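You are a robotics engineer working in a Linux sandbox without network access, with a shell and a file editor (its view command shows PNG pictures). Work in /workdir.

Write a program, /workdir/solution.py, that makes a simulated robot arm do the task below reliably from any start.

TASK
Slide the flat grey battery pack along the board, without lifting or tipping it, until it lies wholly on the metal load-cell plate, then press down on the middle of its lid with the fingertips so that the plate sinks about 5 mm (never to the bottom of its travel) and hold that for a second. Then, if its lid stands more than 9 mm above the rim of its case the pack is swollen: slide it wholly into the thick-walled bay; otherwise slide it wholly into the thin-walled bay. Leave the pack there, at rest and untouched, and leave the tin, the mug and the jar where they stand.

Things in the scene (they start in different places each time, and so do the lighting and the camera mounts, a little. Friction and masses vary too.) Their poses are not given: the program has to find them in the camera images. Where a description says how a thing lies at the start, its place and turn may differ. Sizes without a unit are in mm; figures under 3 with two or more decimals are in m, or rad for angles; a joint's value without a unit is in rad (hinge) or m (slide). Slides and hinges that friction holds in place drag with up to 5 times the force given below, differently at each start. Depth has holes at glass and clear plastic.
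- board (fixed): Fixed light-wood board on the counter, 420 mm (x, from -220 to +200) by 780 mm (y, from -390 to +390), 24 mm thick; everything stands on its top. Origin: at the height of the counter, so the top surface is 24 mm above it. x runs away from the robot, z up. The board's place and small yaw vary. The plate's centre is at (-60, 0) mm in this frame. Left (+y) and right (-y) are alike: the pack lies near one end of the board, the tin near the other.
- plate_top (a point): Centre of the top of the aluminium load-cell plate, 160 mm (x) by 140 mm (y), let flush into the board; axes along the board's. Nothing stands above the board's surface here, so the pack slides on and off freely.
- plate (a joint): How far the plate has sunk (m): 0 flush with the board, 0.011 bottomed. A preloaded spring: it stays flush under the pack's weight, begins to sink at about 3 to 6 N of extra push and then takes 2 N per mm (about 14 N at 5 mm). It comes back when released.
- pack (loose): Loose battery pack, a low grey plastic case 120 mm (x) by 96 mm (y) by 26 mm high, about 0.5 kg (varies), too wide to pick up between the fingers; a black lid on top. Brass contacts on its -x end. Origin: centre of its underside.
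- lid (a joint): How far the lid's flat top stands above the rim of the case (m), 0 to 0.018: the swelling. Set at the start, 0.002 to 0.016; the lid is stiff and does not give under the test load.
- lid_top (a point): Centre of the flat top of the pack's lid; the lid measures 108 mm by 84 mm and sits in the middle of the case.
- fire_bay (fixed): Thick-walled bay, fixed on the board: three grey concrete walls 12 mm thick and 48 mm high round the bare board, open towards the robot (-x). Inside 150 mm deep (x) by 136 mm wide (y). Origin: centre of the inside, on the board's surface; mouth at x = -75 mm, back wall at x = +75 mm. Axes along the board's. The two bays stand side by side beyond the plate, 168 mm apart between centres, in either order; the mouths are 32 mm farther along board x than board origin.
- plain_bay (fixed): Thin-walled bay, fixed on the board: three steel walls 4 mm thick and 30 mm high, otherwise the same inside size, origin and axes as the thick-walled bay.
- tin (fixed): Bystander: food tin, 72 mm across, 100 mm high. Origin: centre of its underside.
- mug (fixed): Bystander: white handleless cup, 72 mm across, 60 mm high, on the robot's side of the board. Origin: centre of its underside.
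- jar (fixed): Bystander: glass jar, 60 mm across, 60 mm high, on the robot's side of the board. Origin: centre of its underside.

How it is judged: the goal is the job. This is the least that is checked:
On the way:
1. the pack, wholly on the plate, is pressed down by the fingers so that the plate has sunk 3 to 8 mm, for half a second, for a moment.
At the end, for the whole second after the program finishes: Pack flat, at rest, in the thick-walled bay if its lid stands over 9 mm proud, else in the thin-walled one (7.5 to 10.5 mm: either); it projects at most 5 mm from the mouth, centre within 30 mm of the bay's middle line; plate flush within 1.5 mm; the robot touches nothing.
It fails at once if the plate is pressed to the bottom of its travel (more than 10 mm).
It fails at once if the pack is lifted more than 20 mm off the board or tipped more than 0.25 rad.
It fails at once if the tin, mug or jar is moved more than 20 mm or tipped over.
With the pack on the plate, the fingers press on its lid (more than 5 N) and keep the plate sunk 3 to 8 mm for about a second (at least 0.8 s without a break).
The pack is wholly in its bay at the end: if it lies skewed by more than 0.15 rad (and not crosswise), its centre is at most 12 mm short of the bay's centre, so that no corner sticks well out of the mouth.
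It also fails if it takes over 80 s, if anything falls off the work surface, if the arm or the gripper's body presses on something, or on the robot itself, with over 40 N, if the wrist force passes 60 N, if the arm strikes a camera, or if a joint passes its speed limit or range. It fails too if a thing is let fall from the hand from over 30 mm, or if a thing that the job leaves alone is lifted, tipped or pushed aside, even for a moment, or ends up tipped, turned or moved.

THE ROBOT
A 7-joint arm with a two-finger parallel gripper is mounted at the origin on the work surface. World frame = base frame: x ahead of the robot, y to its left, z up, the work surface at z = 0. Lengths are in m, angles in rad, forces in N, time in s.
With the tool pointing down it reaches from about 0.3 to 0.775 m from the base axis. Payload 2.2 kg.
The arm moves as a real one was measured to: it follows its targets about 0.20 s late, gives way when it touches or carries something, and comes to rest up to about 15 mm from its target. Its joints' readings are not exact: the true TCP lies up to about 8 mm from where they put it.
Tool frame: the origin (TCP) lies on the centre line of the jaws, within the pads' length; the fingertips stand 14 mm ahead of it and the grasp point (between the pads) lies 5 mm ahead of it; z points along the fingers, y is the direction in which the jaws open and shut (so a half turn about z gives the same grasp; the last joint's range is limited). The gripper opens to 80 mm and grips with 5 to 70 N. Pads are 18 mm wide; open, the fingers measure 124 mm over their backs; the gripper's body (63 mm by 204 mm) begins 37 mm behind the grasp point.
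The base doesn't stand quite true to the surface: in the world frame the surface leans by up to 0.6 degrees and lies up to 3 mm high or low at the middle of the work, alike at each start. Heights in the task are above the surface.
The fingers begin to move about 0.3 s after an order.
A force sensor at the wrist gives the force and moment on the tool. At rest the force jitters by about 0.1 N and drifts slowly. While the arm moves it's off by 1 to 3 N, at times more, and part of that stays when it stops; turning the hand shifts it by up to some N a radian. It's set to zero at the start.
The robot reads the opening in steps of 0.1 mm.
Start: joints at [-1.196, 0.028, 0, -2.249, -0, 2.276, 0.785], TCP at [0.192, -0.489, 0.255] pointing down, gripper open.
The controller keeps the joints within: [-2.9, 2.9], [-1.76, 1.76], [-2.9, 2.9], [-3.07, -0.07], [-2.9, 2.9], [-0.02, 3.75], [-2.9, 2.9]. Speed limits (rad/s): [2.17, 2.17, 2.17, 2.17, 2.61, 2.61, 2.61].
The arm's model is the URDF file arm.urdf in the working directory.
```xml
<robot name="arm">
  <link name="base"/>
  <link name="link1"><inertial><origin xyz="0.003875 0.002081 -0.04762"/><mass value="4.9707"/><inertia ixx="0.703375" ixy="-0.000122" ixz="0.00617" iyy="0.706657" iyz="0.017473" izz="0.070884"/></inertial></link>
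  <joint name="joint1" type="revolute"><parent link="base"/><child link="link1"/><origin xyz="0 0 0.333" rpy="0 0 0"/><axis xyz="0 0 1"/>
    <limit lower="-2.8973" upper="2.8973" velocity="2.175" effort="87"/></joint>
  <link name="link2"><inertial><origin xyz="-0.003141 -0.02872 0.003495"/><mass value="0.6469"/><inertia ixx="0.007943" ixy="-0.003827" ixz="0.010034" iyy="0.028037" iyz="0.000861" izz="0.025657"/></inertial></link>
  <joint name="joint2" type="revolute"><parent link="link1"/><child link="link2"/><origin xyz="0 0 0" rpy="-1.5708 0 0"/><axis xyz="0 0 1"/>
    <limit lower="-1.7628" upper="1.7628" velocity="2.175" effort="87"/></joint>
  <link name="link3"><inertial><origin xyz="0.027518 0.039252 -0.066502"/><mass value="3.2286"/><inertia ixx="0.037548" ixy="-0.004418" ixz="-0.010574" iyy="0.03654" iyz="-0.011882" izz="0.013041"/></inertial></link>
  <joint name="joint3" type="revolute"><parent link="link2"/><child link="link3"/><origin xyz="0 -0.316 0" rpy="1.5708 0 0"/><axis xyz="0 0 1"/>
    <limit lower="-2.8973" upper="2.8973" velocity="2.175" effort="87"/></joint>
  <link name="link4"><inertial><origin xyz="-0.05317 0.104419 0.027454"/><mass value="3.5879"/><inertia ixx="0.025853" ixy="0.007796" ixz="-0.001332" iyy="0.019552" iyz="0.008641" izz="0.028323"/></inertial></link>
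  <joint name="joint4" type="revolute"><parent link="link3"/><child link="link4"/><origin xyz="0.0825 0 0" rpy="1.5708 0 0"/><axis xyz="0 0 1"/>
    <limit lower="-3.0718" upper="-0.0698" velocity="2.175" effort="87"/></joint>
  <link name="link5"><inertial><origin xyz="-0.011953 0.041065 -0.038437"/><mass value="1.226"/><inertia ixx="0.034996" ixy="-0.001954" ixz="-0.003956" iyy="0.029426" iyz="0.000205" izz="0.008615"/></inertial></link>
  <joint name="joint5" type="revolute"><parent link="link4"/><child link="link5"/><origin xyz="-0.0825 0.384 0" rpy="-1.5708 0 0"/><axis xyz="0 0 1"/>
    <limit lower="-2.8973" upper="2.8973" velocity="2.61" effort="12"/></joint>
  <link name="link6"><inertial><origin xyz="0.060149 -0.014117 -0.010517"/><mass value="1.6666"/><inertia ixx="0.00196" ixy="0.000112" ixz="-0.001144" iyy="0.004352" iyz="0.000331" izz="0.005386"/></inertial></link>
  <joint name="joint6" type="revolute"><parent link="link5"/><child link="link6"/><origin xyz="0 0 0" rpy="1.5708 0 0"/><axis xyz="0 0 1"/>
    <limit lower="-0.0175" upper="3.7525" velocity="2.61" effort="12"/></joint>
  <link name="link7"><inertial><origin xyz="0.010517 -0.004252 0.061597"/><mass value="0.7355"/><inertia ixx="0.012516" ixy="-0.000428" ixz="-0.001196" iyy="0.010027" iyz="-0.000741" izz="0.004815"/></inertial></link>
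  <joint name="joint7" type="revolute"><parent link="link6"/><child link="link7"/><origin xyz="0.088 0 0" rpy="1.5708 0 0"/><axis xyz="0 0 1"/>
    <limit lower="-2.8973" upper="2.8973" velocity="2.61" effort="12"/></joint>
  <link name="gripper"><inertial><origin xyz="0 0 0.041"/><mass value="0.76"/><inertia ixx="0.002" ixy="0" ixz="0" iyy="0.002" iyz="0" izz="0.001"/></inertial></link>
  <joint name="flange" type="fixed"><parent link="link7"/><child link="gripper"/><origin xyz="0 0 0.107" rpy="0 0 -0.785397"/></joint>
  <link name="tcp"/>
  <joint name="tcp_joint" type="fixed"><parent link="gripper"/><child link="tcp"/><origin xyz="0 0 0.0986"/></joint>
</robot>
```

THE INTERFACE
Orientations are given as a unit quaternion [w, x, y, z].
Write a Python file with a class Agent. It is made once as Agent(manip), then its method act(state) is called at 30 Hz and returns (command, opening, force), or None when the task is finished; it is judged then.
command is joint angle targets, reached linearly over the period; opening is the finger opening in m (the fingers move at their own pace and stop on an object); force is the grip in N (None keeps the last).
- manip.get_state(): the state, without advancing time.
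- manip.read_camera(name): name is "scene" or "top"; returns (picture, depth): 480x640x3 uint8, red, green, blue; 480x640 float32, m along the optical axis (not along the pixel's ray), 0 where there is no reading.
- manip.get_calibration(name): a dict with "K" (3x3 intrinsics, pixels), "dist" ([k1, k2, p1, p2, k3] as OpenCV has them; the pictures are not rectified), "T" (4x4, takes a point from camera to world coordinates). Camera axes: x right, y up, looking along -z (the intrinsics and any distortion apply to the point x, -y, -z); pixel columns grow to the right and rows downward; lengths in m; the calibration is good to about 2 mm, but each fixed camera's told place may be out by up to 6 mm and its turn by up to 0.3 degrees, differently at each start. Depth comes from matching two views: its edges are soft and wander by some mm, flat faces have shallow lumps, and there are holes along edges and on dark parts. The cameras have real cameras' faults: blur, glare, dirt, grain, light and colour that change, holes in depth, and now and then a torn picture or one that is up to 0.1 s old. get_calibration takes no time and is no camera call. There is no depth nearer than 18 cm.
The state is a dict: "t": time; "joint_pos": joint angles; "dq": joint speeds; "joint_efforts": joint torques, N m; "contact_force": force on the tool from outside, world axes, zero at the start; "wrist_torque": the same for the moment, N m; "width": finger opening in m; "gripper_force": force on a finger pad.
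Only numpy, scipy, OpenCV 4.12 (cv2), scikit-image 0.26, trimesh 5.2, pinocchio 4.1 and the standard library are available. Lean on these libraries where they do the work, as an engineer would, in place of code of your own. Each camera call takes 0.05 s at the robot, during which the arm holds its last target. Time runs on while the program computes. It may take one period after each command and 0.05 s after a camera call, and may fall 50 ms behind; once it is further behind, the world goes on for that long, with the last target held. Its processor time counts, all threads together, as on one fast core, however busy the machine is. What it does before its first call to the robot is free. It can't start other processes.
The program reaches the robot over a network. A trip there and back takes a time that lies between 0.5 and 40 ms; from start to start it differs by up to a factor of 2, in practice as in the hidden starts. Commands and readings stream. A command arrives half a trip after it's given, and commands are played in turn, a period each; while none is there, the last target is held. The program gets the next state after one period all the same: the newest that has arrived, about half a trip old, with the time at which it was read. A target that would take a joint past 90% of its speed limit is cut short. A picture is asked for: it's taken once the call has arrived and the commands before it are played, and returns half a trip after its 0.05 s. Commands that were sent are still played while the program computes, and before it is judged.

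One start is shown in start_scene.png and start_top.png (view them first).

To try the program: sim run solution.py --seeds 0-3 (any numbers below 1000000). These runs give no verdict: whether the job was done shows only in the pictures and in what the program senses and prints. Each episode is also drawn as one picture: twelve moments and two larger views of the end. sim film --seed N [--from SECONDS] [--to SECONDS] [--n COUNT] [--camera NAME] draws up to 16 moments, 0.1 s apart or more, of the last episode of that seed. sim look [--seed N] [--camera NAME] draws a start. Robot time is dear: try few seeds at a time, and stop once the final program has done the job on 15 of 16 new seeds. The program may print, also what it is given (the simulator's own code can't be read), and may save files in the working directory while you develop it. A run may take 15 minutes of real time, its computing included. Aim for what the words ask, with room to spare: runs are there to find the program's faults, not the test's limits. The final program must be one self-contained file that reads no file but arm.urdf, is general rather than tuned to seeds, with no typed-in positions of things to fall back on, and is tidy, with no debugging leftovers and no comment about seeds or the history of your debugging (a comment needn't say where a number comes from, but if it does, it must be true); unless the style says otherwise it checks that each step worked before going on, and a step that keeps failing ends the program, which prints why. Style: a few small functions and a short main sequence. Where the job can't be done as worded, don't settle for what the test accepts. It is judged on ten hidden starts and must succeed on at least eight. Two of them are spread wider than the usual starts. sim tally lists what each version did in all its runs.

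View /workdir/start_scene.png

View /workdir/start_top.png

```bash
cd /workdir; ls -la; sim --help; sim run --help; sim look --help; sim film --help; nproc; which python python3
```

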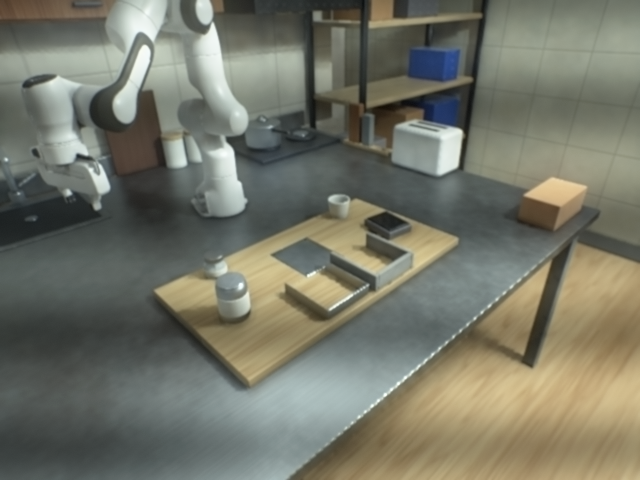

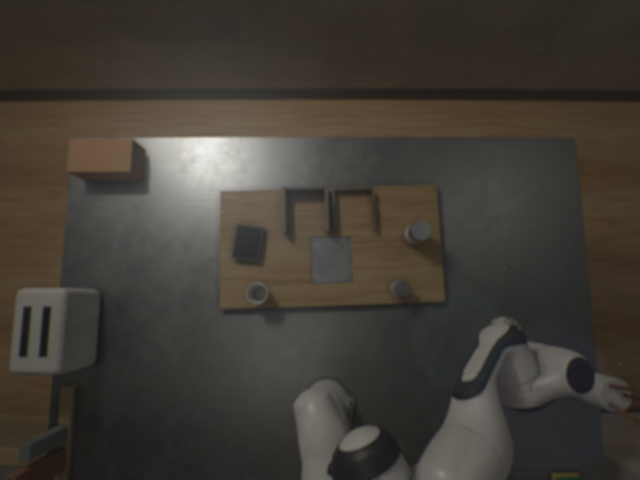

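```text
total 640
drwxr-xr-x  3 agent agent   4096 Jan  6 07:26 .
drwxr-xr-x 23 root  root    4096 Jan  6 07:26 ..
-rw-r--r--  1 agent agent   3571 Jan  1  1970 arm.urdf
drwxr-xr-x  2 agent agent   4096 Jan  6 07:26 pics
-rw-r--r--  1 agent agent 330663 Jan  1  1970 start_scene.png
-rw-r--r--  1 agent agent 306220 Jan  1  1970 start_top.png
usage: sim [-h] {run,look,film,tally} ...

positional arguments:
  {run,look,film,tally}

options:
  -h, --help            show this help message and exit
usage: sim run [-h] [--seeds SEEDS] [--film] program

positional arguments:
  program

options:
  -h, --help     show this help message and exit
  --seeds SEEDS
  --film
usage: sim look [-h] [--seed SEED] [--camera CAMERA]

options:
  -h, --help       show this help message and exit
  --seed SEED
  --camera CAMERA
usage: sim film [-h] [--seed SEED] [--from START] [--to STOP] [--n N]
                [--camera CAMERA]

options:
  -h, --help       show this help message and exit
  --seed SEED
  --from START
  --to STOP
  --n N
  --camera CAMERA
4
/bin/python
/bin/python3
```

```bash
cd /workdir; mkdir -p data dev; cat > dev/cap.py <<'E'
import numpy as np, pickle, time, os
class Agent:
    def __init__(s, m):
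        s.m=m
    def act(s, st):
        d={'st':st}
        for c in ('top','scene'):
            d[c]=dict(cal=s.m.get_calibration(c), fr=[s.m.read_camera(c) for _ in range(6)])
        n=len(os.listdir('data'))
        fn='data/cap_%d.pkl'%int(abs(d['top']['cal']['T'][0,3])*1e7)
        pickle.dump(d,open(fn,'wb'))
        print(fn, st, d['top']['cal'], d['scene']['cal'], s.m.get_state()['t'])
        return None
E
sim run dev/cap.py --seeds 0-7; ls data pics; sim tally
```

```text
seed 0: ran (2.03 s)
  peaks (forces smoothed over 0.04 s; joint_speed as a share of its limit): {'wrist_N': 0.05, 'joint_speed': 0.0}
  printed:
    data/cap_3378784.pkl {'t': 0.0, 'joint_pos': array([-1.19610210e+00,  2.83709115e-02,  1.03776487e-04, -2.24985549e+00,
           -6.69255282e-08,  2.27628333e+00,  7.85403781e-01]), 'dq': array([-0.00126348, -0.00072052, -0.00117032, -0.00040293,  0.00046158,
            0.00202537,  0.00011312]), 'joint_efforts': array([-2.37570692e-01, -2.93234175e+01, -1.56934709e-01,  2.11509616e+01,
            4.77281858e-01,  2.33773053e+00,  1.07045711e-02]), 'contact_force': array([0., 0., 0.]), 'wrist_torque': array([-0.00390947, -0.00252879, -0.00588047]), 'gripper_force': 0.0, 'width': 0.080484} {'K': array([[337.14285714,   0.        , 324.35714286],
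           [  0.        , 337.14285714, 258.07142857],
           [  0.        ,   0.        ,   1.        ]]), 'dist': array([-0.015,  0.   ,  0.   ,  0.   ,  0.   ]), 'T': array([[-7.32847651e-03,  9.90779369e-01, -1.35286867e-01,
             3.37878460e-01],
           [-9.99970319e-01, -7.58281037e-03, -1.36475242e-03,
            -8.02643806e-04],
           [-2.37802319e-03,  1.35272850e-01,  9.90805531e-01,
             1.19824319e+00],
           [ 0.00000000e+00,  0.00000000e+00,  0.00000000e+00,
             1.00000000e+00]])} {'K': array([[426.16,   0.  , 319.5 ],
           [  0.  , 426.16, 239.5 ],
           [  0.  ,   0.  ,   1.  ]]), 'dist': array([-0.05,  0.06,  0.  ,  0.  ,  0.  ]), 'T': array([[ 0.65409222, -0.39013023,  0.64804458,  1.27918709],
           [ 0.75634961,  0.32607808, -0.56710524, -0.6827697 ],
           [ 0.00993177,  0.86108739,  0.50835999,  0.69024311],
           [ 0.        ,  0.        ,  0.        ,  1.        ]])} 0.7333
seed 1: ran (1.98 s)
  peaks (forces smoothed over 0.04 s; joint_speed as a share of its limit): {'wrist_N': 0.05, 'joint_speed': 0.0}
  printed:
    data/cap_3202505.pkl {'t': 0.0, 'joint_pos': array([-1.19609972e+00,  2.83730934e-02,  1.00456132e-04, -2.24985786e+00,
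            6.05644985e-07,  2.27628963e+00,  7.85399075e-01]), 'dq': array([-0.00107881, -0.00025152,  0.0012391 ,  0.00068959,  0.0006201 ,
            0.00106677,  0.00047493]), 'joint_efforts': array([-2.33133352e-01, -2.92903994e+01, -1.41061741e-01,  2.11902659e+01,
            5.06693894e-01,  2.35041177e+00,  1.01875977e-02]), 'contact_force': array([0., 0., 0.]), 'wrist_torque': array([ 0.00580291, -0.01327678,  0.00392807]), 'gripper_force': 0.0, 'width': 0.080484} {'K': array([[337.14285714,   0.        , 324.35714286],
           [  0.        , 337.14285714, 258.07142857],
           [  0.        ,   0.        ,   1.        ]]), 'dist': array([-0.015,  0.   ,  0.   ,  0.   ,  0.   ]), 'T': array([[-0.01997248,  0.98933311, -0.14429516,  0.32025057],
           [-0.9997693 , -0.02090341, -0.00493824,  0.00968068],
           [-0.00790182,  0.14416324,  0.98952237,  1.21924546],
           [ 0.        ,  0.        ,  0.        ,  1.        ]])} {'K': array([[426.16,   0.  , 319.5 ],
           [  0.  , 426.16, 239.5 ],
           [  0.  ,   0.  ,   1.  ]]), 'dist': array([-0.05,  0.06,  0.  ,  0.  ,  0.  ]), 'T': array([[ 0.66562033, -0.36849882,  0.64896702,  1.28220309],
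           [ 0.7461265 ,  0.31036201, -0.58904216, -0.7040205 ],
           [ 0.01564663,  0.87628993,  0.48153   ,  0.65179487],
           [ 0.        ,  0.        ,  0.        ,  1.        ]])} 0.6833
seed 2: ran (2.05 s)
  peaks (forces smoothed over 0.04 s; joint_speed as a share of its limit): {'wrist_N': 0.05, 'joint_speed': 0.0}
  printed:
    data/cap_3316487.pkl {'t': 0.0, 'joint_pos': array([-1.19609652e+00,  2.83731749e-02,  1.01987421e-04, -2.24985571e+00,
           -1.98469984e-06,  2.27629154e+00,  7.85400662e-01]), 'dq': array([ 7.86643299e-04,  2.52357989e-04,  6.32397488e-04, -1.32360624e-03,
            4.64202401e-04,  4.22386239e-04,  8.45550588e-05]), 'joint_efforts': array([-2.38166350e-01, -2.93207062e+01, -1.90409789e-01,  2.11506014e+01,
            4.86327498e-01,  2.33997142e+00, -2.50096420e-02]), 'contact_force': array([0., 0., 0.]), 'wrist_torque': array([ 0.00146144,  0.00762444, -0.00415256]), 'gripper_force': 0.0, 'width': 0.080484} {'K': array([[337.14285714,   0.        , 324.35714286],
           [  0.        , 337.14285714, 258.07142857],
           [  0.        ,   0.        ,   1.        ]]), 'dist': array([-0.015,  0.   ,  0.   ,  0.   ,  0.   ]), 'T': array([[ 0.01435676,  0.99007867, -0.13977879,  0.3316488 ],
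           [-0.9996412 ,  0.01737363,  0.02038684,  0.02661317],
           [ 0.02261304,  0.13943595,  0.98997286,  1.22469289],
           [ 0.        ,  0.        ,  0.        ,  1.        ]])} {'K': array([[426.16,   0.  , 319.5 ],
           [  0.  , 426.16, 239.5 ],
           [  0.  ,   0.  ,   1.  ]]), 'dist': array([-0.05,  0.06,  0.  ,  0.  ,  0.  ]), 'T': array([[ 0.65054926, -0.37673853,  0.6594344 ,  1.29857747],
           [ 0.75933562,  0.33862385, -0.55564674, -0.6765527 ],
           [-0.01396667,  0.86220761,  0.50636248,  0.67615073],
           [ 0.        ,  0.        ,  0.        ,  1.        ]])} 0.7417
seed 3: ran (2.02 s)
  peaks (forces smoothed over 0.04 s; joint_speed as a share of its limit): {'wrist_N': 0.05, 'joint_speed': 0.0}
  printed:
    data/cap_3446732.pkl {'t': 0.0, 'joint_pos': array([-1.19609883e+00,  2.83727465e-02,  9.96094077e-05, -2.24985598e+00,
            3.81006244e-06,  2.27628837e+00,  7.85401413e-01]), 'dq': array([ 1.27436397e-04,  5.01602750e-04, -3.73646203e-04, -1.02956759e-03,
           -1.47638902e-04, -6.60237354e-04, -8.01344477e-05]), 'joint_efforts': array([-2.04644449e-01, -2.93066064e+01, -1.73171442e-01,  2.11204476e+01,
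            4.85469089e-01,  2.35913591e+00,  1.70786004e-02]), 'contact_force': array([0., 0., 0.]), 'wrist_torque': array([-0.00386209, -0.005369  , -0.00821013]), 'gripper_force': 0.0, 'width': 0.080484} {'K': array([[337.14285714,   0.        , 324.35714286],
           [  0.        , 337.14285714, 258.07142857],
           [  0.        ,   0.        ,   1.        ]]), 'dist': array([-0.015,  0.   ,  0.   ,  0.   ,  0.   ]), 'T': array([[ 0.02336815,  0.99370135, -0.10959724,  0.34467323],
           [-0.99965671,  0.02192635, -0.01434238,  0.00981105],
           [-0.01184897,  0.10989477,  0.9938726 ,  1.22560743],
           [ 0.        ,  0.        ,  0.        ,  1.        ]])} {'K': array([[426.16,   0.  , 319.5 ],
           [  0.  , 426.16, 239.5 ],
           [  0.  ,   0.  ,   1.  ]]), 'dist': array([-0.05,  0.06,  0.  ,  0.  ,  0.  ]), 'T': array([[ 0.65108011, -0.38586209,  0.65360932,  1.29779412],
           [ 0.75900734,  0.32918268, -0.56173536, -0.69199869],
           [ 0.00159551,  0.86182899,  0.50719645,  0.67735558],
           [ 0.        ,  0.        ,  0.        ,  1.        ]])} 0.725
seed 4: ran (2.03 s)
  peaks (forces smoothed over 0.04 s; joint_speed as a share of its limit): {'wrist_N': 0.05, 'joint_speed': 0.0}
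  printed:
    data/cap_3212871.pkl {'t': 0.0, 'joint_pos': array([-1.19609916e+00,  2.83731937e-02,  1.01315100e-04, -2.24985407e+00,
            1.10229637e-06,  2.27628821e+00,  7.85396246e-01]), 'dq': array([-3.65735618e-04, -7.58305807e-04, -7.04201489e-04, -1.05083836e-04,
            3.36714781e-04, -1.44808198e-04, -8.34088294e-05]), 'joint_efforts': array([ -0.22631726, -29.34742788,  -0.1852373 ,  21.15665656,
             0.47044878,   2.38343898,  -0.03300825]), 'contact_force': array([0., 0., 0.]), 'wrist_torque': array([ 0.01524964, -0.01095293,  0.01637637]), 'gripper_force': 0.0, 'width': 0.080484} {'K': array([[337.14285714,   0.        , 324.35714286],
           [  0.        , 337.14285714, 258.07142857],
           [  0.        ,   0.        ,   1.        ]]), 'dist': array([-0.015,  0.   ,  0.   ,  0.   ,  0.   ]), 'T': array([[ 0.01203022,  0.98911738, -0.14663587,  0.32128715],
           [-0.99975973,  0.0092109 , -0.01989054, -0.00343649],
           [-0.01832343,  0.14683993,  0.98899054,  1.22258477],
           [ 0.        ,  0.        ,  0.        ,  1.        ]])} {'K': array([[426.16,   0.  , 319.5 ],
           [  0.  , 426.16, 239.5 ],
           [  0.  ,   0.  ,   1.  ]]), 'dist': array([-0.05,  0.06,  0.  ,  0.  ,  0.  ]), 'T': array([[ 0.64577814, -0.37128693,  0.6671706 ,  1.29536727],
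           [ 0.76351774,  0.31786394, -0.56214159, -0.66691448],
           [-0.00335365,  0.87241534,  0.48875375,  0.67708829],
           [ 0.        ,  0.        ,  0.        ,  1.        ]])} 0.7333
seed 5: ran (2.02 s)
  peaks (forces smoothed over 0.04 s; joint_speed as a share of its limit): {'wrist_N': 0.05, 'joint_speed': 0.0}
  printed:
    data/cap_3302553.pkl {'t': 0.0, 'joint_pos': array([-1.19609865e+00,  2.83706691e-02,  1.00696018e-04, -2.24985961e+00,
            1.55458321e-06,  2.27628522e+00,  7.85395525e-01]), 'dq': array([-0.00062003, -0.00131695,  0.00025961, -0.00042261,  0.00040902,
           -0.00148462, -0.00081561]), 'joint_efforts': array([-2.12545523e-01, -2.93554474e+01, -1.54975758e-01,  2.11052496e+01,
            4.64490600e-01,  2.33177145e+00,  2.41787275e-02]), 'contact_force': array([0., 0., 0.]), 'wrist_torque': array([-0.00128877,  0.00344963,  0.00552979]), 'gripper_force': 0.0, 'width': 0.080484} {'K': array([[337.14285714,   0.        , 324.35714286],
           [  0.        , 337.14285714, 258.07142857],
           [  0.        ,   0.        ,   1.        ]]), 'dist': array([-0.015,  0.   ,  0.   ,  0.   ,  0.   ]), 'T': array([[-0.01622252,  0.99128263, -0.13075005,  0.33025534],
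           [-0.9997884 , -0.01442775,  0.01466247,  0.02156147],
           [ 0.01264822,  0.13096024,  0.99130693,  1.21041533],
           [ 0.        ,  0.        ,  0.        ,  1.        ]])} {'K': array([[426.16,   0.  , 319.5 ],
           [  0.  , 426.16, 239.5 ],
           [  0.  ,   0.  ,   1.  ]]), 'dist': array([-0.05,  0.06,  0.  ,  0.  ,  0.  ]), 'T': array([[ 0.65512796, -0.3889163 ,  0.64772792,  1.28560065],
           [ 0.75511672,  0.30912311, -0.57813636, -0.69491458],
           [ 0.02461899,  0.86786348,  0.49619239,  0.67610207],
           [ 0.        ,  0.        ,  0.        ,  1.        ]])} 0.725
seed 6: ran (2.02 s)
  peaks (forces smoothed over 0.04 s; joint_speed as a share of its limit): {'wrist_N': 0.05, 'joint_speed': 0.0}
  printed:
    data/cap_3574078.pkl {'t': 0.0, 'joint_pos': array([-1.19610232e+00,  2.83702780e-02,  1.00610022e-04, -2.24985700e+00,
           -2.77594109e-06,  2.27629113e+00,  7.85399644e-01]), 'dq': array([ 8.26524243e-05, -8.57169597e-04, -5.27425931e-04, -1.16716364e-05,
            1.09398646e-04, -2.21964725e-04,  3.61879751e-05]), 'joint_efforts': array([-1.98316371e-01, -2.92921104e+01, -1.55525611e-01,  2.11568847e+01,
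            4.49900777e-01,  2.35689602e+00, -1.28649428e-02]), 'contact_force': array([0., 0., 0.]), 'wrist_torque': array([0.00670898, 0.00244147, 0.00311167]), 'gripper_force': 0.0, 'width': 0.080484} {'K': array([[337.14285714,   0.        , 324.35714286],
           [  0.        , 337.14285714, 258.07142857],
           [  0.        ,   0.        ,   1.        ]]), 'dist': array([-0.015,  0.   ,  0.   ,  0.   ,  0.   ]), 'T': array([[ 1.26795761e-02,  9.92788343e-01, -1.19207949e-01,
             3.57407864e-01],
           [-9.99918911e-01,  1.24480989e-02, -2.68623383e-03,
            -4.44665321e-03],
           [-1.18294930e-03,  1.19232343e-01,  9.92865675e-01,
             1.21287129e+00],
           [ 0.00000000e+00,  0.00000000e+00,  0.00000000e+00,
             1.00000000e+00]])} {'K': array([[426.16,   0.  , 319.5 ],
           [  0.  , 426.16, 239.5 ],
           [  0.  ,   0.  ,   1.  ]]), 'dist': array([-0.05,  0.06,  0.  ,  0.  ,  0.  ]), 'T': array([[ 0.65978397, -0.38251903,  0.64681087,  1.28089285],
           [ 0.7513758 ,  0.32329717, -0.57525067, -0.68853659],
           [ 0.01093221,  0.86553921,  0.50072184,  0.68276946],
           [ 0.        ,  0.        ,  0.        ,  1.        ]])} 0.7167
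seed 7: ran (1.99 s)
  peaks (forces smoothed over 0.04 s; joint_speed as a share of its limit): {'wrist_N': 0.05, 'joint_speed': 0.0}
  printed:
    data/cap_3171396.pkl {'t': 0.0, 'joint_pos': array([-1.19610144e+00,  2.83732749e-02,  1.00102728e-04, -2.24986053e+00,
            1.12148947e-06,  2.27628599e+00,  7.85399519e-01]), 'dq': array([ 5.65666710e-05, -8.66426062e-05,  9.11942705e-04, -1.12669183e-03,
            3.17732984e-04,  6.02233116e-04, -5.56328784e-04]), 'joint_efforts': array([-1.69820983e-01, -2.93436011e+01, -2.10439680e-01,  2.11874394e+01,
            4.68021109e-01,  2.30223279e+00,  1.31313260e-02]), 'contact_force': array([0., 0., 0.]), 'wrist_torque': array([-0.00818948,  0.00548437,  0.01485751]), 'gripper_force': 0.0, 'width': 0.080484} {'K': array([[337.14285714,   0.        , 324.35714286],
           [  0.        , 337.14285714, 258.07142857],
           [  0.        ,   0.        ,   1.        ]]), 'dist': array([-0.015,  0.   ,  0.   ,  0.   ,  0.   ]), 'T': array([[ 2.97535825e-02,  9.88586972e-01, -1.47683863e-01,
             3.17139646e-01],
           [-9.99415703e-01,  2.69363419e-02, -2.10400842e-02,
             3.21535282e-04],
           [-1.68218901e-02,  1.48223590e-01,  9.88810797e-01,
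             1.20320356e+00],
           [ 0.00000000e+00,  0.00000000e+00,  0.00000000e+00,
             1.00000000e+00]])} {'K': array([[426.16,   0.  , 319.5 ],
           [  0.  , 426.16, 239.5 ],
           [  0.  ,   0.  ,   1.  ]]), 'dist': array([-0.05,  0.06,  0.  ,  0.  ,  0.  ]), 'T': array([[ 0.67486154, -0.35014145,  0.64958668,  1.27366258],
           [ 0.73770842,  0.34236606, -0.58186921, -0.69978506],
           [-0.0186599 ,  0.87188672,  0.48935198,  0.65110218],
           [ 0.        ,  0.        ,  0.        ,  1.        ]])} 0.6917
8 run
data:
cap_3171396.pkl
cap_3202505.pkl
cap_3212871.pkl
cap_3302553.pkl
cap_3316487.pkl
cap_3378784.pkl
cap_3446732.pkl
cap_3574078.pkl

pics:
version 1, dev/cap.py: 8 runs, on seeds 0-7; peak wrist force 0 N, highest fall 0 mm
The program as it stands hasn't run.
```

```bash
cd /workdir; i=0; for n in 3378784 3202505 3316487 3446732 3212871 3302553 3574078 3171396; do mv data/cap_$n.pkl data/s$i.pkl; i=$((i+1)); done
cat > dev/view.py <<'E'
import numpy as np,cv2,pickle
def cloud(dep,cal):
    v,u=np.mgrid[:480,:640]
    n=cv2.undistortPoints(np.c_[u.ravel(),v.ravel()].astype(np.float32)[:,None],cal['K'],cal['dist'])[:,0]
    r=np.c_[n[:,0],-n[:,1],-np.ones(len(n))]
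    return ((r*dep.reshape(-1,1))@cal['T'][:3,:3].T+cal['T'][:3,3]).reshape(480,640,3)
def ortho(img,cal,z,res=0.002):
    X,Y=np.meshgrid(np.arange(0.85,0.25,-res),np.arange(0.5,-0.5,-res),indexing='ij')
    P=np.stack([X,Y,X*0+z],-1).reshape(-1,3)
    c=(P-cal['T'][:3,3])@cal['T'][:3,:3]*[1,-1,-1]
    uv=cv2.projectPoints(c,np.zeros(3),np.zeros(3),cal['K'],cal['dist'])[0].reshape(*X.shape,2).astype(np.float32)
    return cv2.remap(img,uv[...,0],uv[...,1],cv2.INTER_LINEAR)
if __name__=='__main__':
  for part in (0,1):
    rows=[]
    for s in range(4*part,4*part+4):
        d=pickle.load(open(f'data/s{s}.pkl','rb'));row=[]
        for c in ('top','scene'):
            cal=d[c]['cal']
            img=np.median([f[0] for f in d[c]['fr']],0).astype(np.uint8)
            D=np.array([f[1] for f in d[c]['fr']]);D[D==0]=np.nan
            dep=np.nanmedian(D,0)
            z=cloud(dep,cal)[...,2]
            col=cv2.applyColorMap(np.clip(np.nan_to_num(z)/0.08*255,0,255).astype(np.uint8),cv2.COLORMAP_TURBO);col[np.isnan(z)]=0
            row+=[ortho(img[...,::-1].copy(),cal,.024),ortho(col,cal,.024)]
        rows.append(np.hstack(row))
    cv2.imwrite(f'pics/o{part}.png',np.vstack(rows))
E
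python dev/view.py 2>/dev/null
```

View /workdir/pics/o0.png

View /workdir/pics/o1.png

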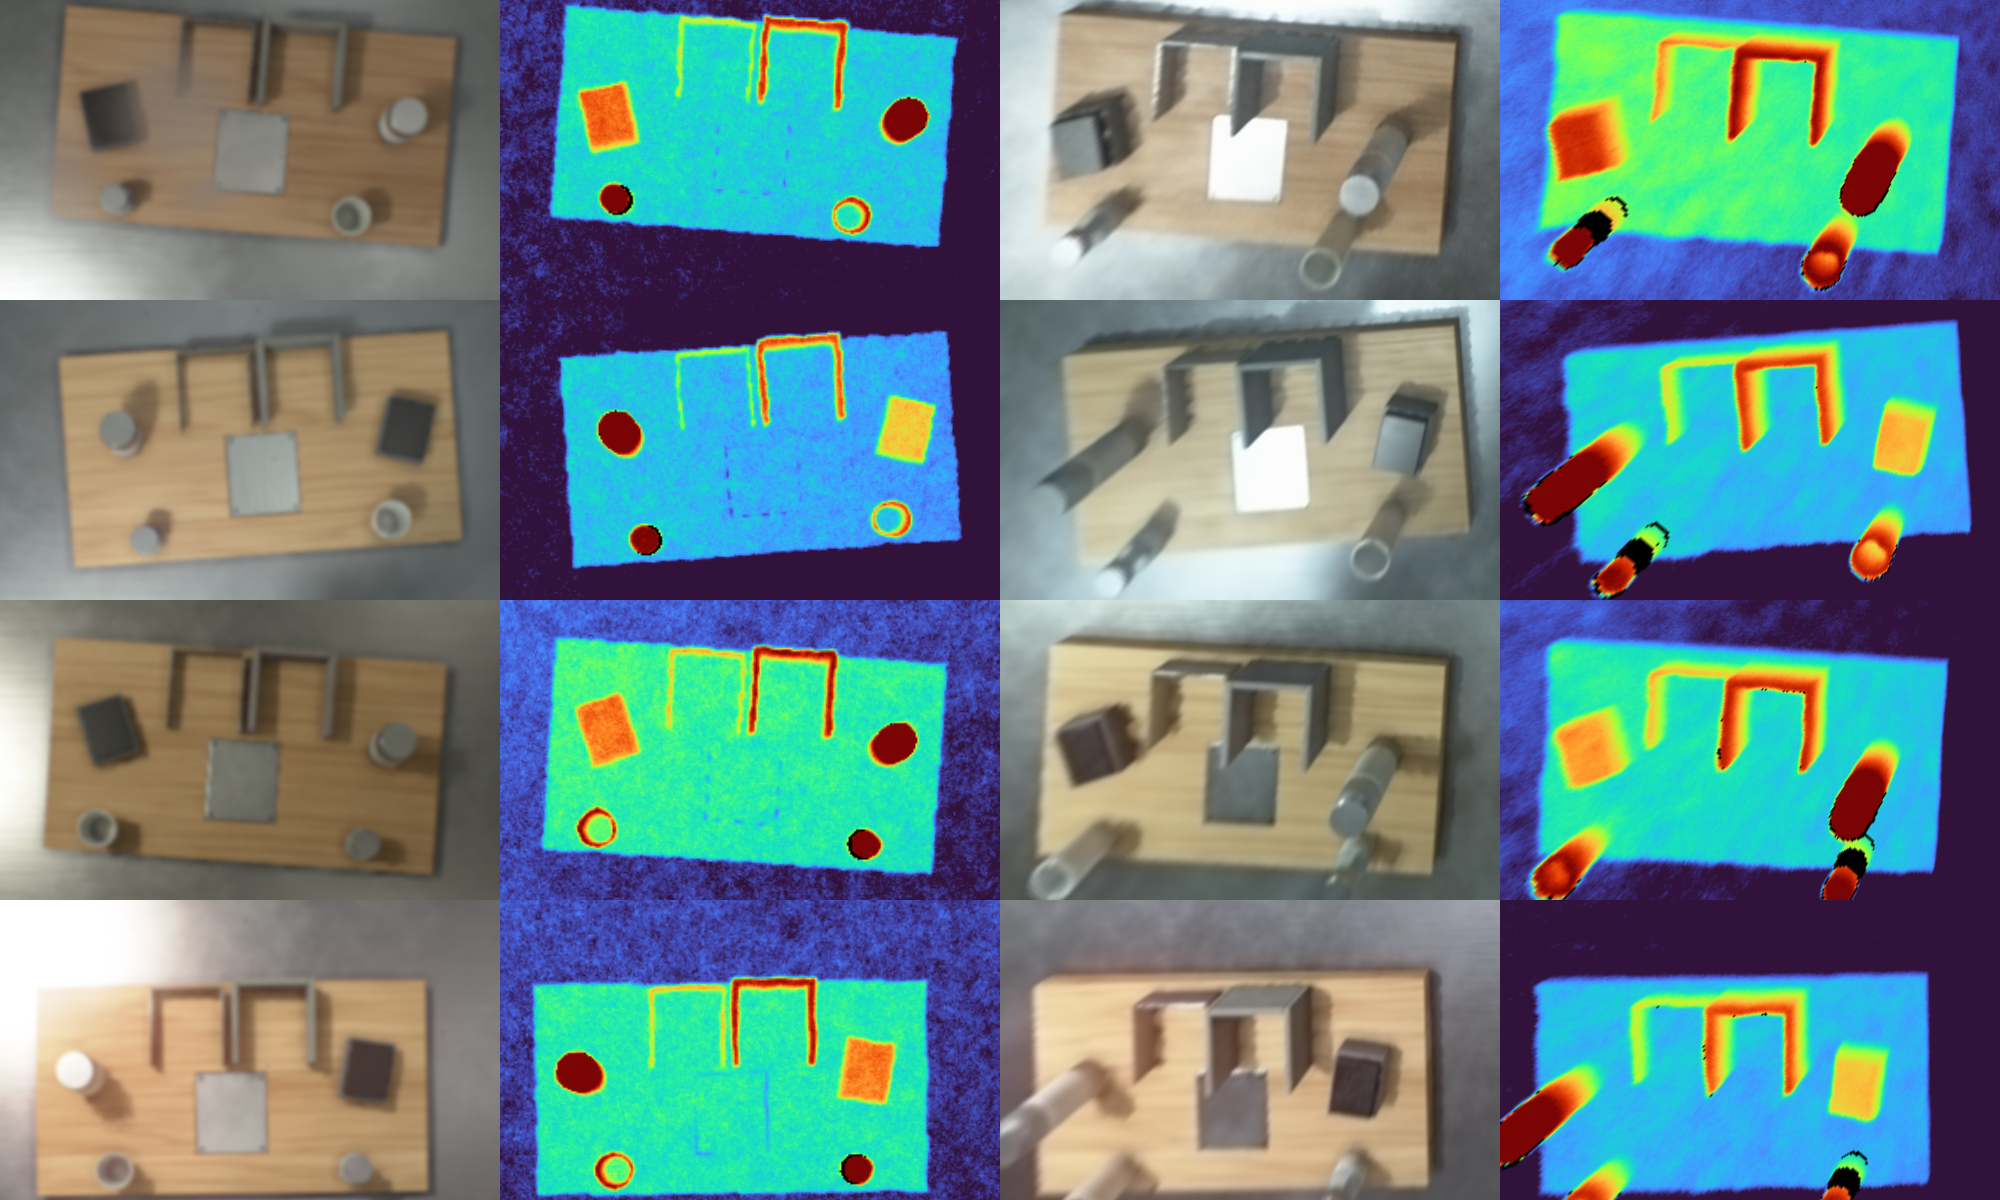

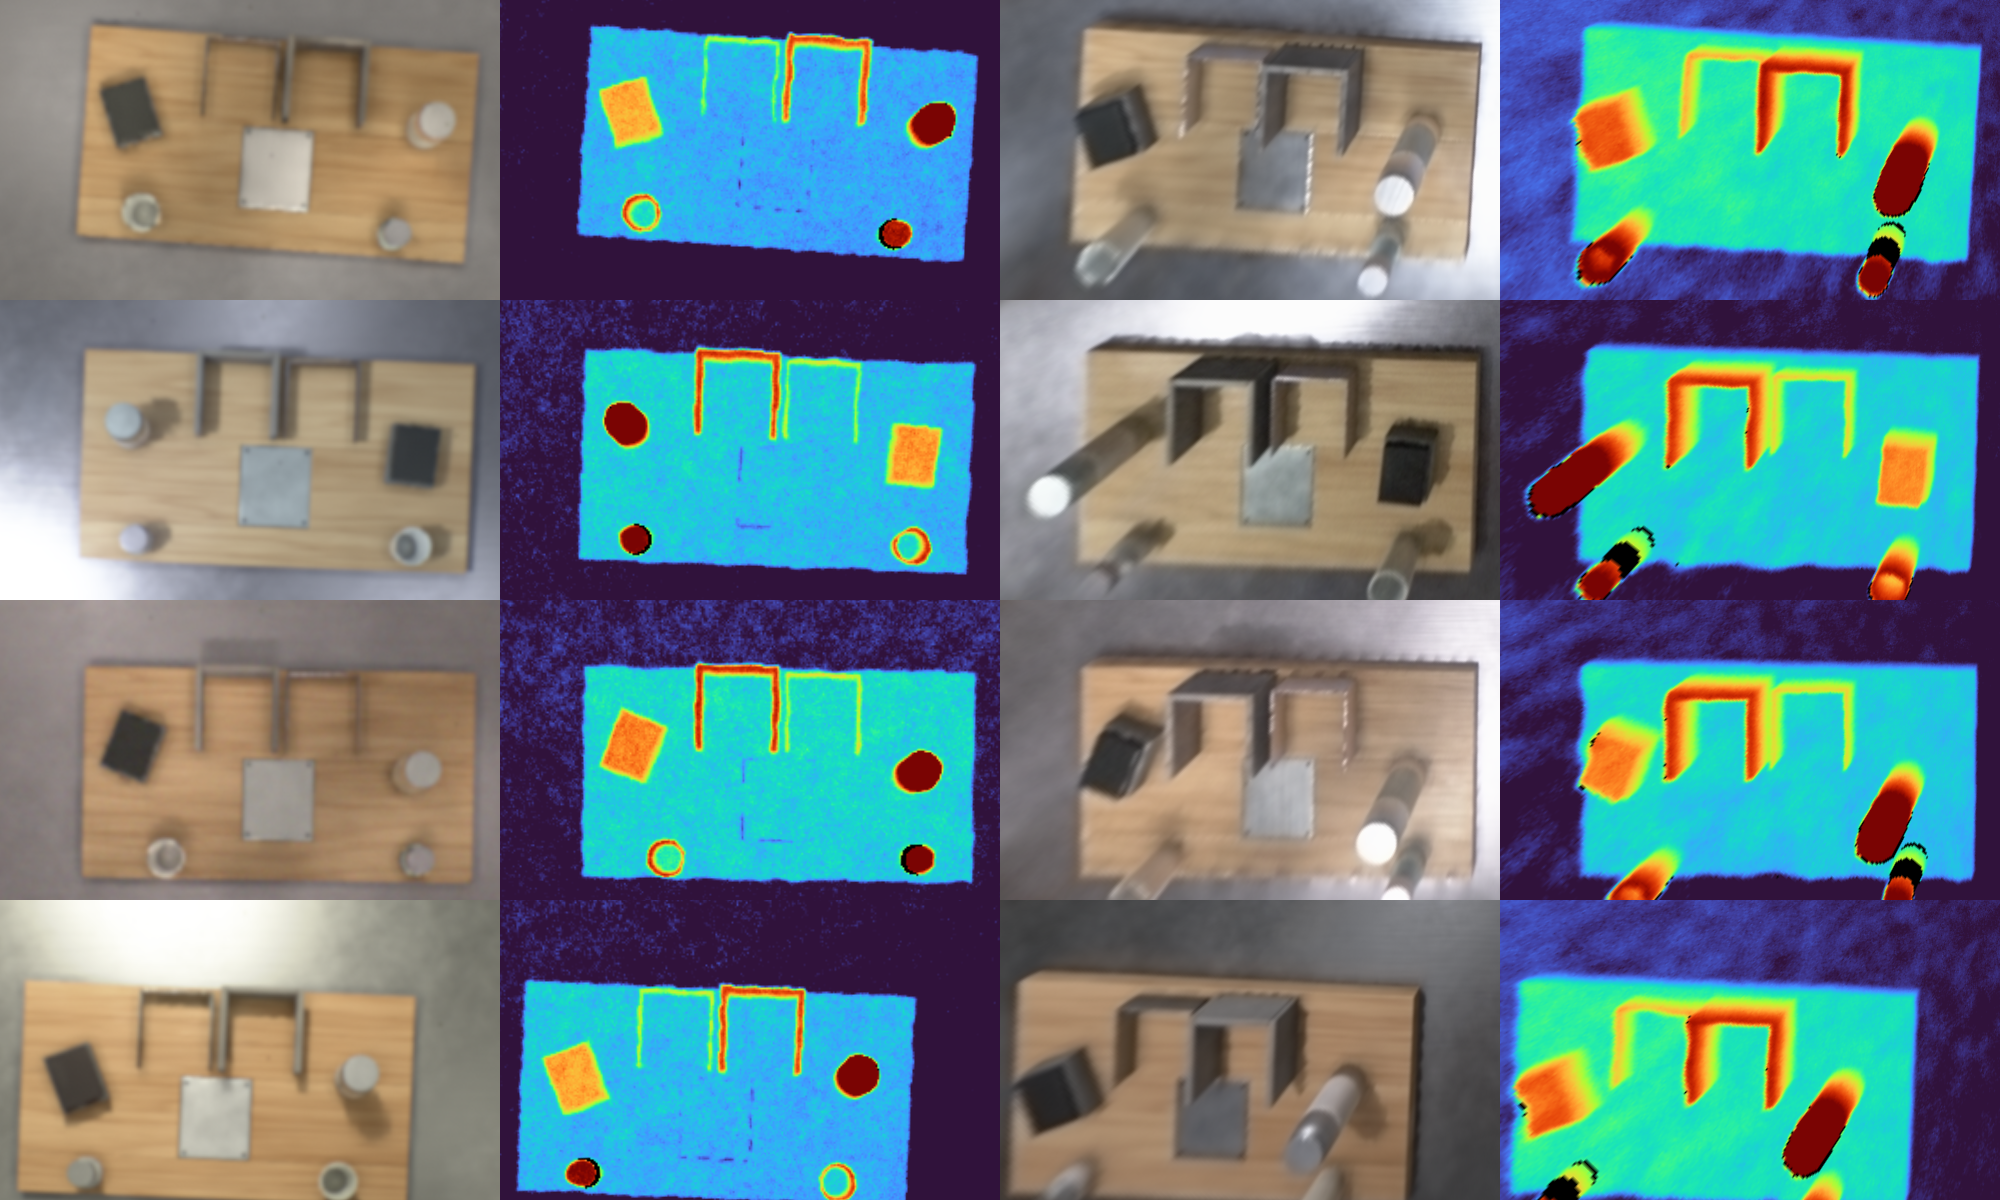

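```bash
cd /workdir; cat > dev/per.py <<'E'
import numpy as np, cv2, pickle, warnings, time
from scipy import ndimage, optimize
from view import cloud
warnings.simplefilter('ignore')
def plane(P, tol):
    A=np.c_[P[:,:2],np.ones(len(P))]; c=np.array([0,0,np.median(P[:,2])])
    for t in tol:
        k=abs(A@c-P[:,2])<t; c=np.linalg.lstsq(A[k],P[k,2],rcond=None)[0]
    return c
def rot(a): return np.array([[np.cos(a),-np.sin(a)],[np.sin(a),np.cos(a)]])
def fit(xy,h,pose,size,top):
    def res(p):
        l=(xy-p[:2])@rot(p[2]); d=np.max(abs(l)-p[3:5]/2,axis=1)
        return p[5]/(1+np.exp(np.clip(d/0.002,-40,40)))-h
    return optimize.least_squares(res,[*pose,*size,top],loss='soft_l1',f_scale=0.003).x
for s in range(8):
    d=pickle.load(open(f'data/s{s}.pkl','rb'))
    for c in ('top','scene'):
        D=np.array([f[1] for f in d[c]['fr']]);D[D==0]=np.nan
        C=cloud(np.nanmedian(D,0),d[c]['cal'])
        if c=='top':
            ok=np.isfinite(C[...,2])&(abs(C[...,2])<0.05)&(np.hypot(C[...,0],C[...,1])<0.95)&(C[...,0]>0.1)
            pl=plane(C[ok][::7],[.012,.006,.004]); H=C[...,2]-C[...,:2]@pl[:2]-pl[2]
            lab,n=ndimage.label(ndimage.binary_opening((H>.012)&(H<.036),iterations=1)); m=lab==np.argmax(np.bincount(lab.ravel())[1:])+1
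            (cx,cy),(w,h),a=cv2.minAreaRect(C[m][:,:2].astype(np.float32)); a=(np.radians(a)+np.pi/4)%(np.pi/2)-np.pi/4
            l=(C[...,:2]-[cx,cy])@rot(a); dd=np.max(abs(l)-[.21,.39],-1); k=(abs(dd)<.02)&(H<.034)&(l[...,0]<.18)|((abs(dd)<.02)&(H<.034)&(abs(l[...,1])>.18))
            b=fit(C[k][:,:2],H[k],[cx,cy,a],[.42,.78],.024)
            org=b[:2]+rot(b[2])@[.01,0]
            print(s,'board',np.round(b,4))
        L=(C[...,:2]-org)@rot(b[2]); on=(abs(L[...,0]+.01)<.2)&(abs(L[...,1])<.38)
        pb=plane(C[on],[.012,.005,.003]); H=C[...,2]-C[...,:2]@pb[:2]-pb[2]
        if c=='top':
            lab,n=ndimage.label(ndimage.binary_opening(on&(H>.018)&(H<.05),iterations=3)); m=lab==np.argmax(np.bincount(lab.ravel())[1:])+1
            (cx,cy),(w,h),a=cv2.minAreaRect(L[m].astype(np.float32)); a=(np.radians(a)+np.pi/4)%(np.pi/2)-np.pi/4
            k=np.max(abs((L-[cx,cy])@rot(a))-[.06,.048],-1)<.015
            p=fit(L[k],H[k],[cx,cy,a],[.12,.096],.035)
            print('   pack',np.round(p,4),'plane',np.round(pb,4))
            lab,n=ndimage.label(on&(H>.045)&(abs(L[...,1])>.18)&(L[...,0]<-.08))
            for i in range(1,n+1):
                if (lab==i).sum()>30: 
                    cc,r=cv2.minEnclosingCircle(L[lab==i].astype(np.float32)); print('   obst',np.round(cc,3),round(r,3),np.round(np.percentile(H[lab==i],90),3))
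        dd=np.max(abs((L-p[:2])@rot(p[2]))-[.06,.048],-1)
        ring=(dd>.015)&(dd<.05)&(abs(H)<.005)&on
        print('   lid',c,round(np.median(H[dd<-.02])*1e3-26,2),'ring',round(np.median(H[ring])*1e3,2),'sd',round(np.std(H[dd<-.02])*1e3,2), 'holes',np.isnan(D).mean(0)[dd<-.02].mean().round(2))
E
python dev/per.py
```

```text
0 board [ 0.5996 -0.0059 -0.0793  0.4257  0.788   0.0236]
   pack [-0.0198  0.2851  0.2971  0.119   0.094   0.0376] plane [0.0062 0.0052 0.02  ]
   obst [-0.181  0.254] 0.028 0.062
   obst [-0.175 -0.21 ] 0.033 0.054
   lid top 12.07 ring -0.07 sd 1.58 holes 0.0
   lid scene 10.05 ring -0.27 sd 368.22 holes 0.03
1 board [ 0.5564 -0.0217  0.0705  0.4254  0.789   0.0238]
   pack [ 0.0026 -0.289  -0.2995  0.1186  0.0937  0.0347] plane [0.0032 0.0091 0.0175]
   obst [-0.172 -0.251] 0.031 0.052
   obst [-0.18   0.238] 0.027 0.062
   lid top 8.79 ring -0.33 sd 1.65 holes 0.01
   lid scene 8.56 ring -0.09 sd 1.2 holes 0.01
2 board [ 0.5396  0.0116 -0.0656  0.4233  0.786   0.0238]
   pack [0.0192 0.2723 0.3874 0.1225 0.0952 0.0301] plane [0.0077 0.0046 0.0252]
   obst [-0.174  0.28 ] 0.034 0.051
   obst [-0.173 -0.243] 0.028 0.062
   lid top 4.15 ring -0.04 sd 1.73 holes 0.0
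   lid scene 3.15 ring 0.16 sd 339.85 holes 0.02
3 board [0.4763 0.0384 0.0109 0.4246 0.7874 0.0237]
   pack [ 0.0175 -0.2678 -0.1682  0.1183  0.0951  0.0325] plane [0.0047 0.001  0.0256]
   obst [-0.168  0.242] 0.024 0.055
   obst [-0.176 -0.242] 0.027 0.061
   lid top 6.93 ring -0.13 sd 1.82 holes 0.0
   lid scene 7.5 ring -0.2 sd 1.0 holes 0.0
4 board [ 0.5657 -0.0557 -0.0719  0.4244  0.7878  0.0237]
   pack [0.0261 0.2958 0.3693 0.1188 0.0941 0.0351] plane [0.0042 0.004  0.0161]
   obst [-0.163  0.264] 0.03 0.052
   obst [-0.178 -0.239] 0.027 0.061
   lid top 9.53 ring -0.36 sd 1.53 holes 0.01
   lid scene 8.18 ring 0.53 sd 402.99 holes 0.02
5 board [ 0.5303 -0.0533 -0.0387  0.4252  0.787   0.0237]
   pack [ 0.0074 -0.2685 -0.0776  0.117   0.093   0.037 ] plane [0.0058 0.005  0.0187]
   obst [-0.171 -0.269] 0.033 0.053
   obst [-0.181  0.271] 0.027 0.062
   lid top 11.58 ring 0.11 sd 1.72 holes 0.01
   lid scene 10.92 ring 0.05 sd 0.85 holes 0.07
6 board [ 0.5029 -0.0564 -0.0146  0.425   0.788   0.0238]
   pack [ 0.0385  0.2882 -0.3649  0.1192  0.0957  0.0357] plane [0.0063 0.0001 0.0207]
   obst [-0.179  0.222] 0.032 0.05
   obst [-0.175 -0.27 ] 0.028 0.063
   lid top 9.98 ring -0.2 sd 1.59 holes 0.0
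   lid scene 10.17 ring -0.19 sd 1.02 holes 0.01
7 board [ 0.4655  0.0699 -0.0409  0.4252  0.7905  0.0239]
   pack [0.005  0.2761 0.3962 0.1199 0.0948 0.0345] plane [0.0087 0.0033 0.0157]
   obst [-0.181  0.248] 0.028 0.061
   lid top 8.37 ring -0.01 sd 1.79 holes 0.0
   lid scene 8.33 ring -0.08 sd 1.9 holes 0.01
```

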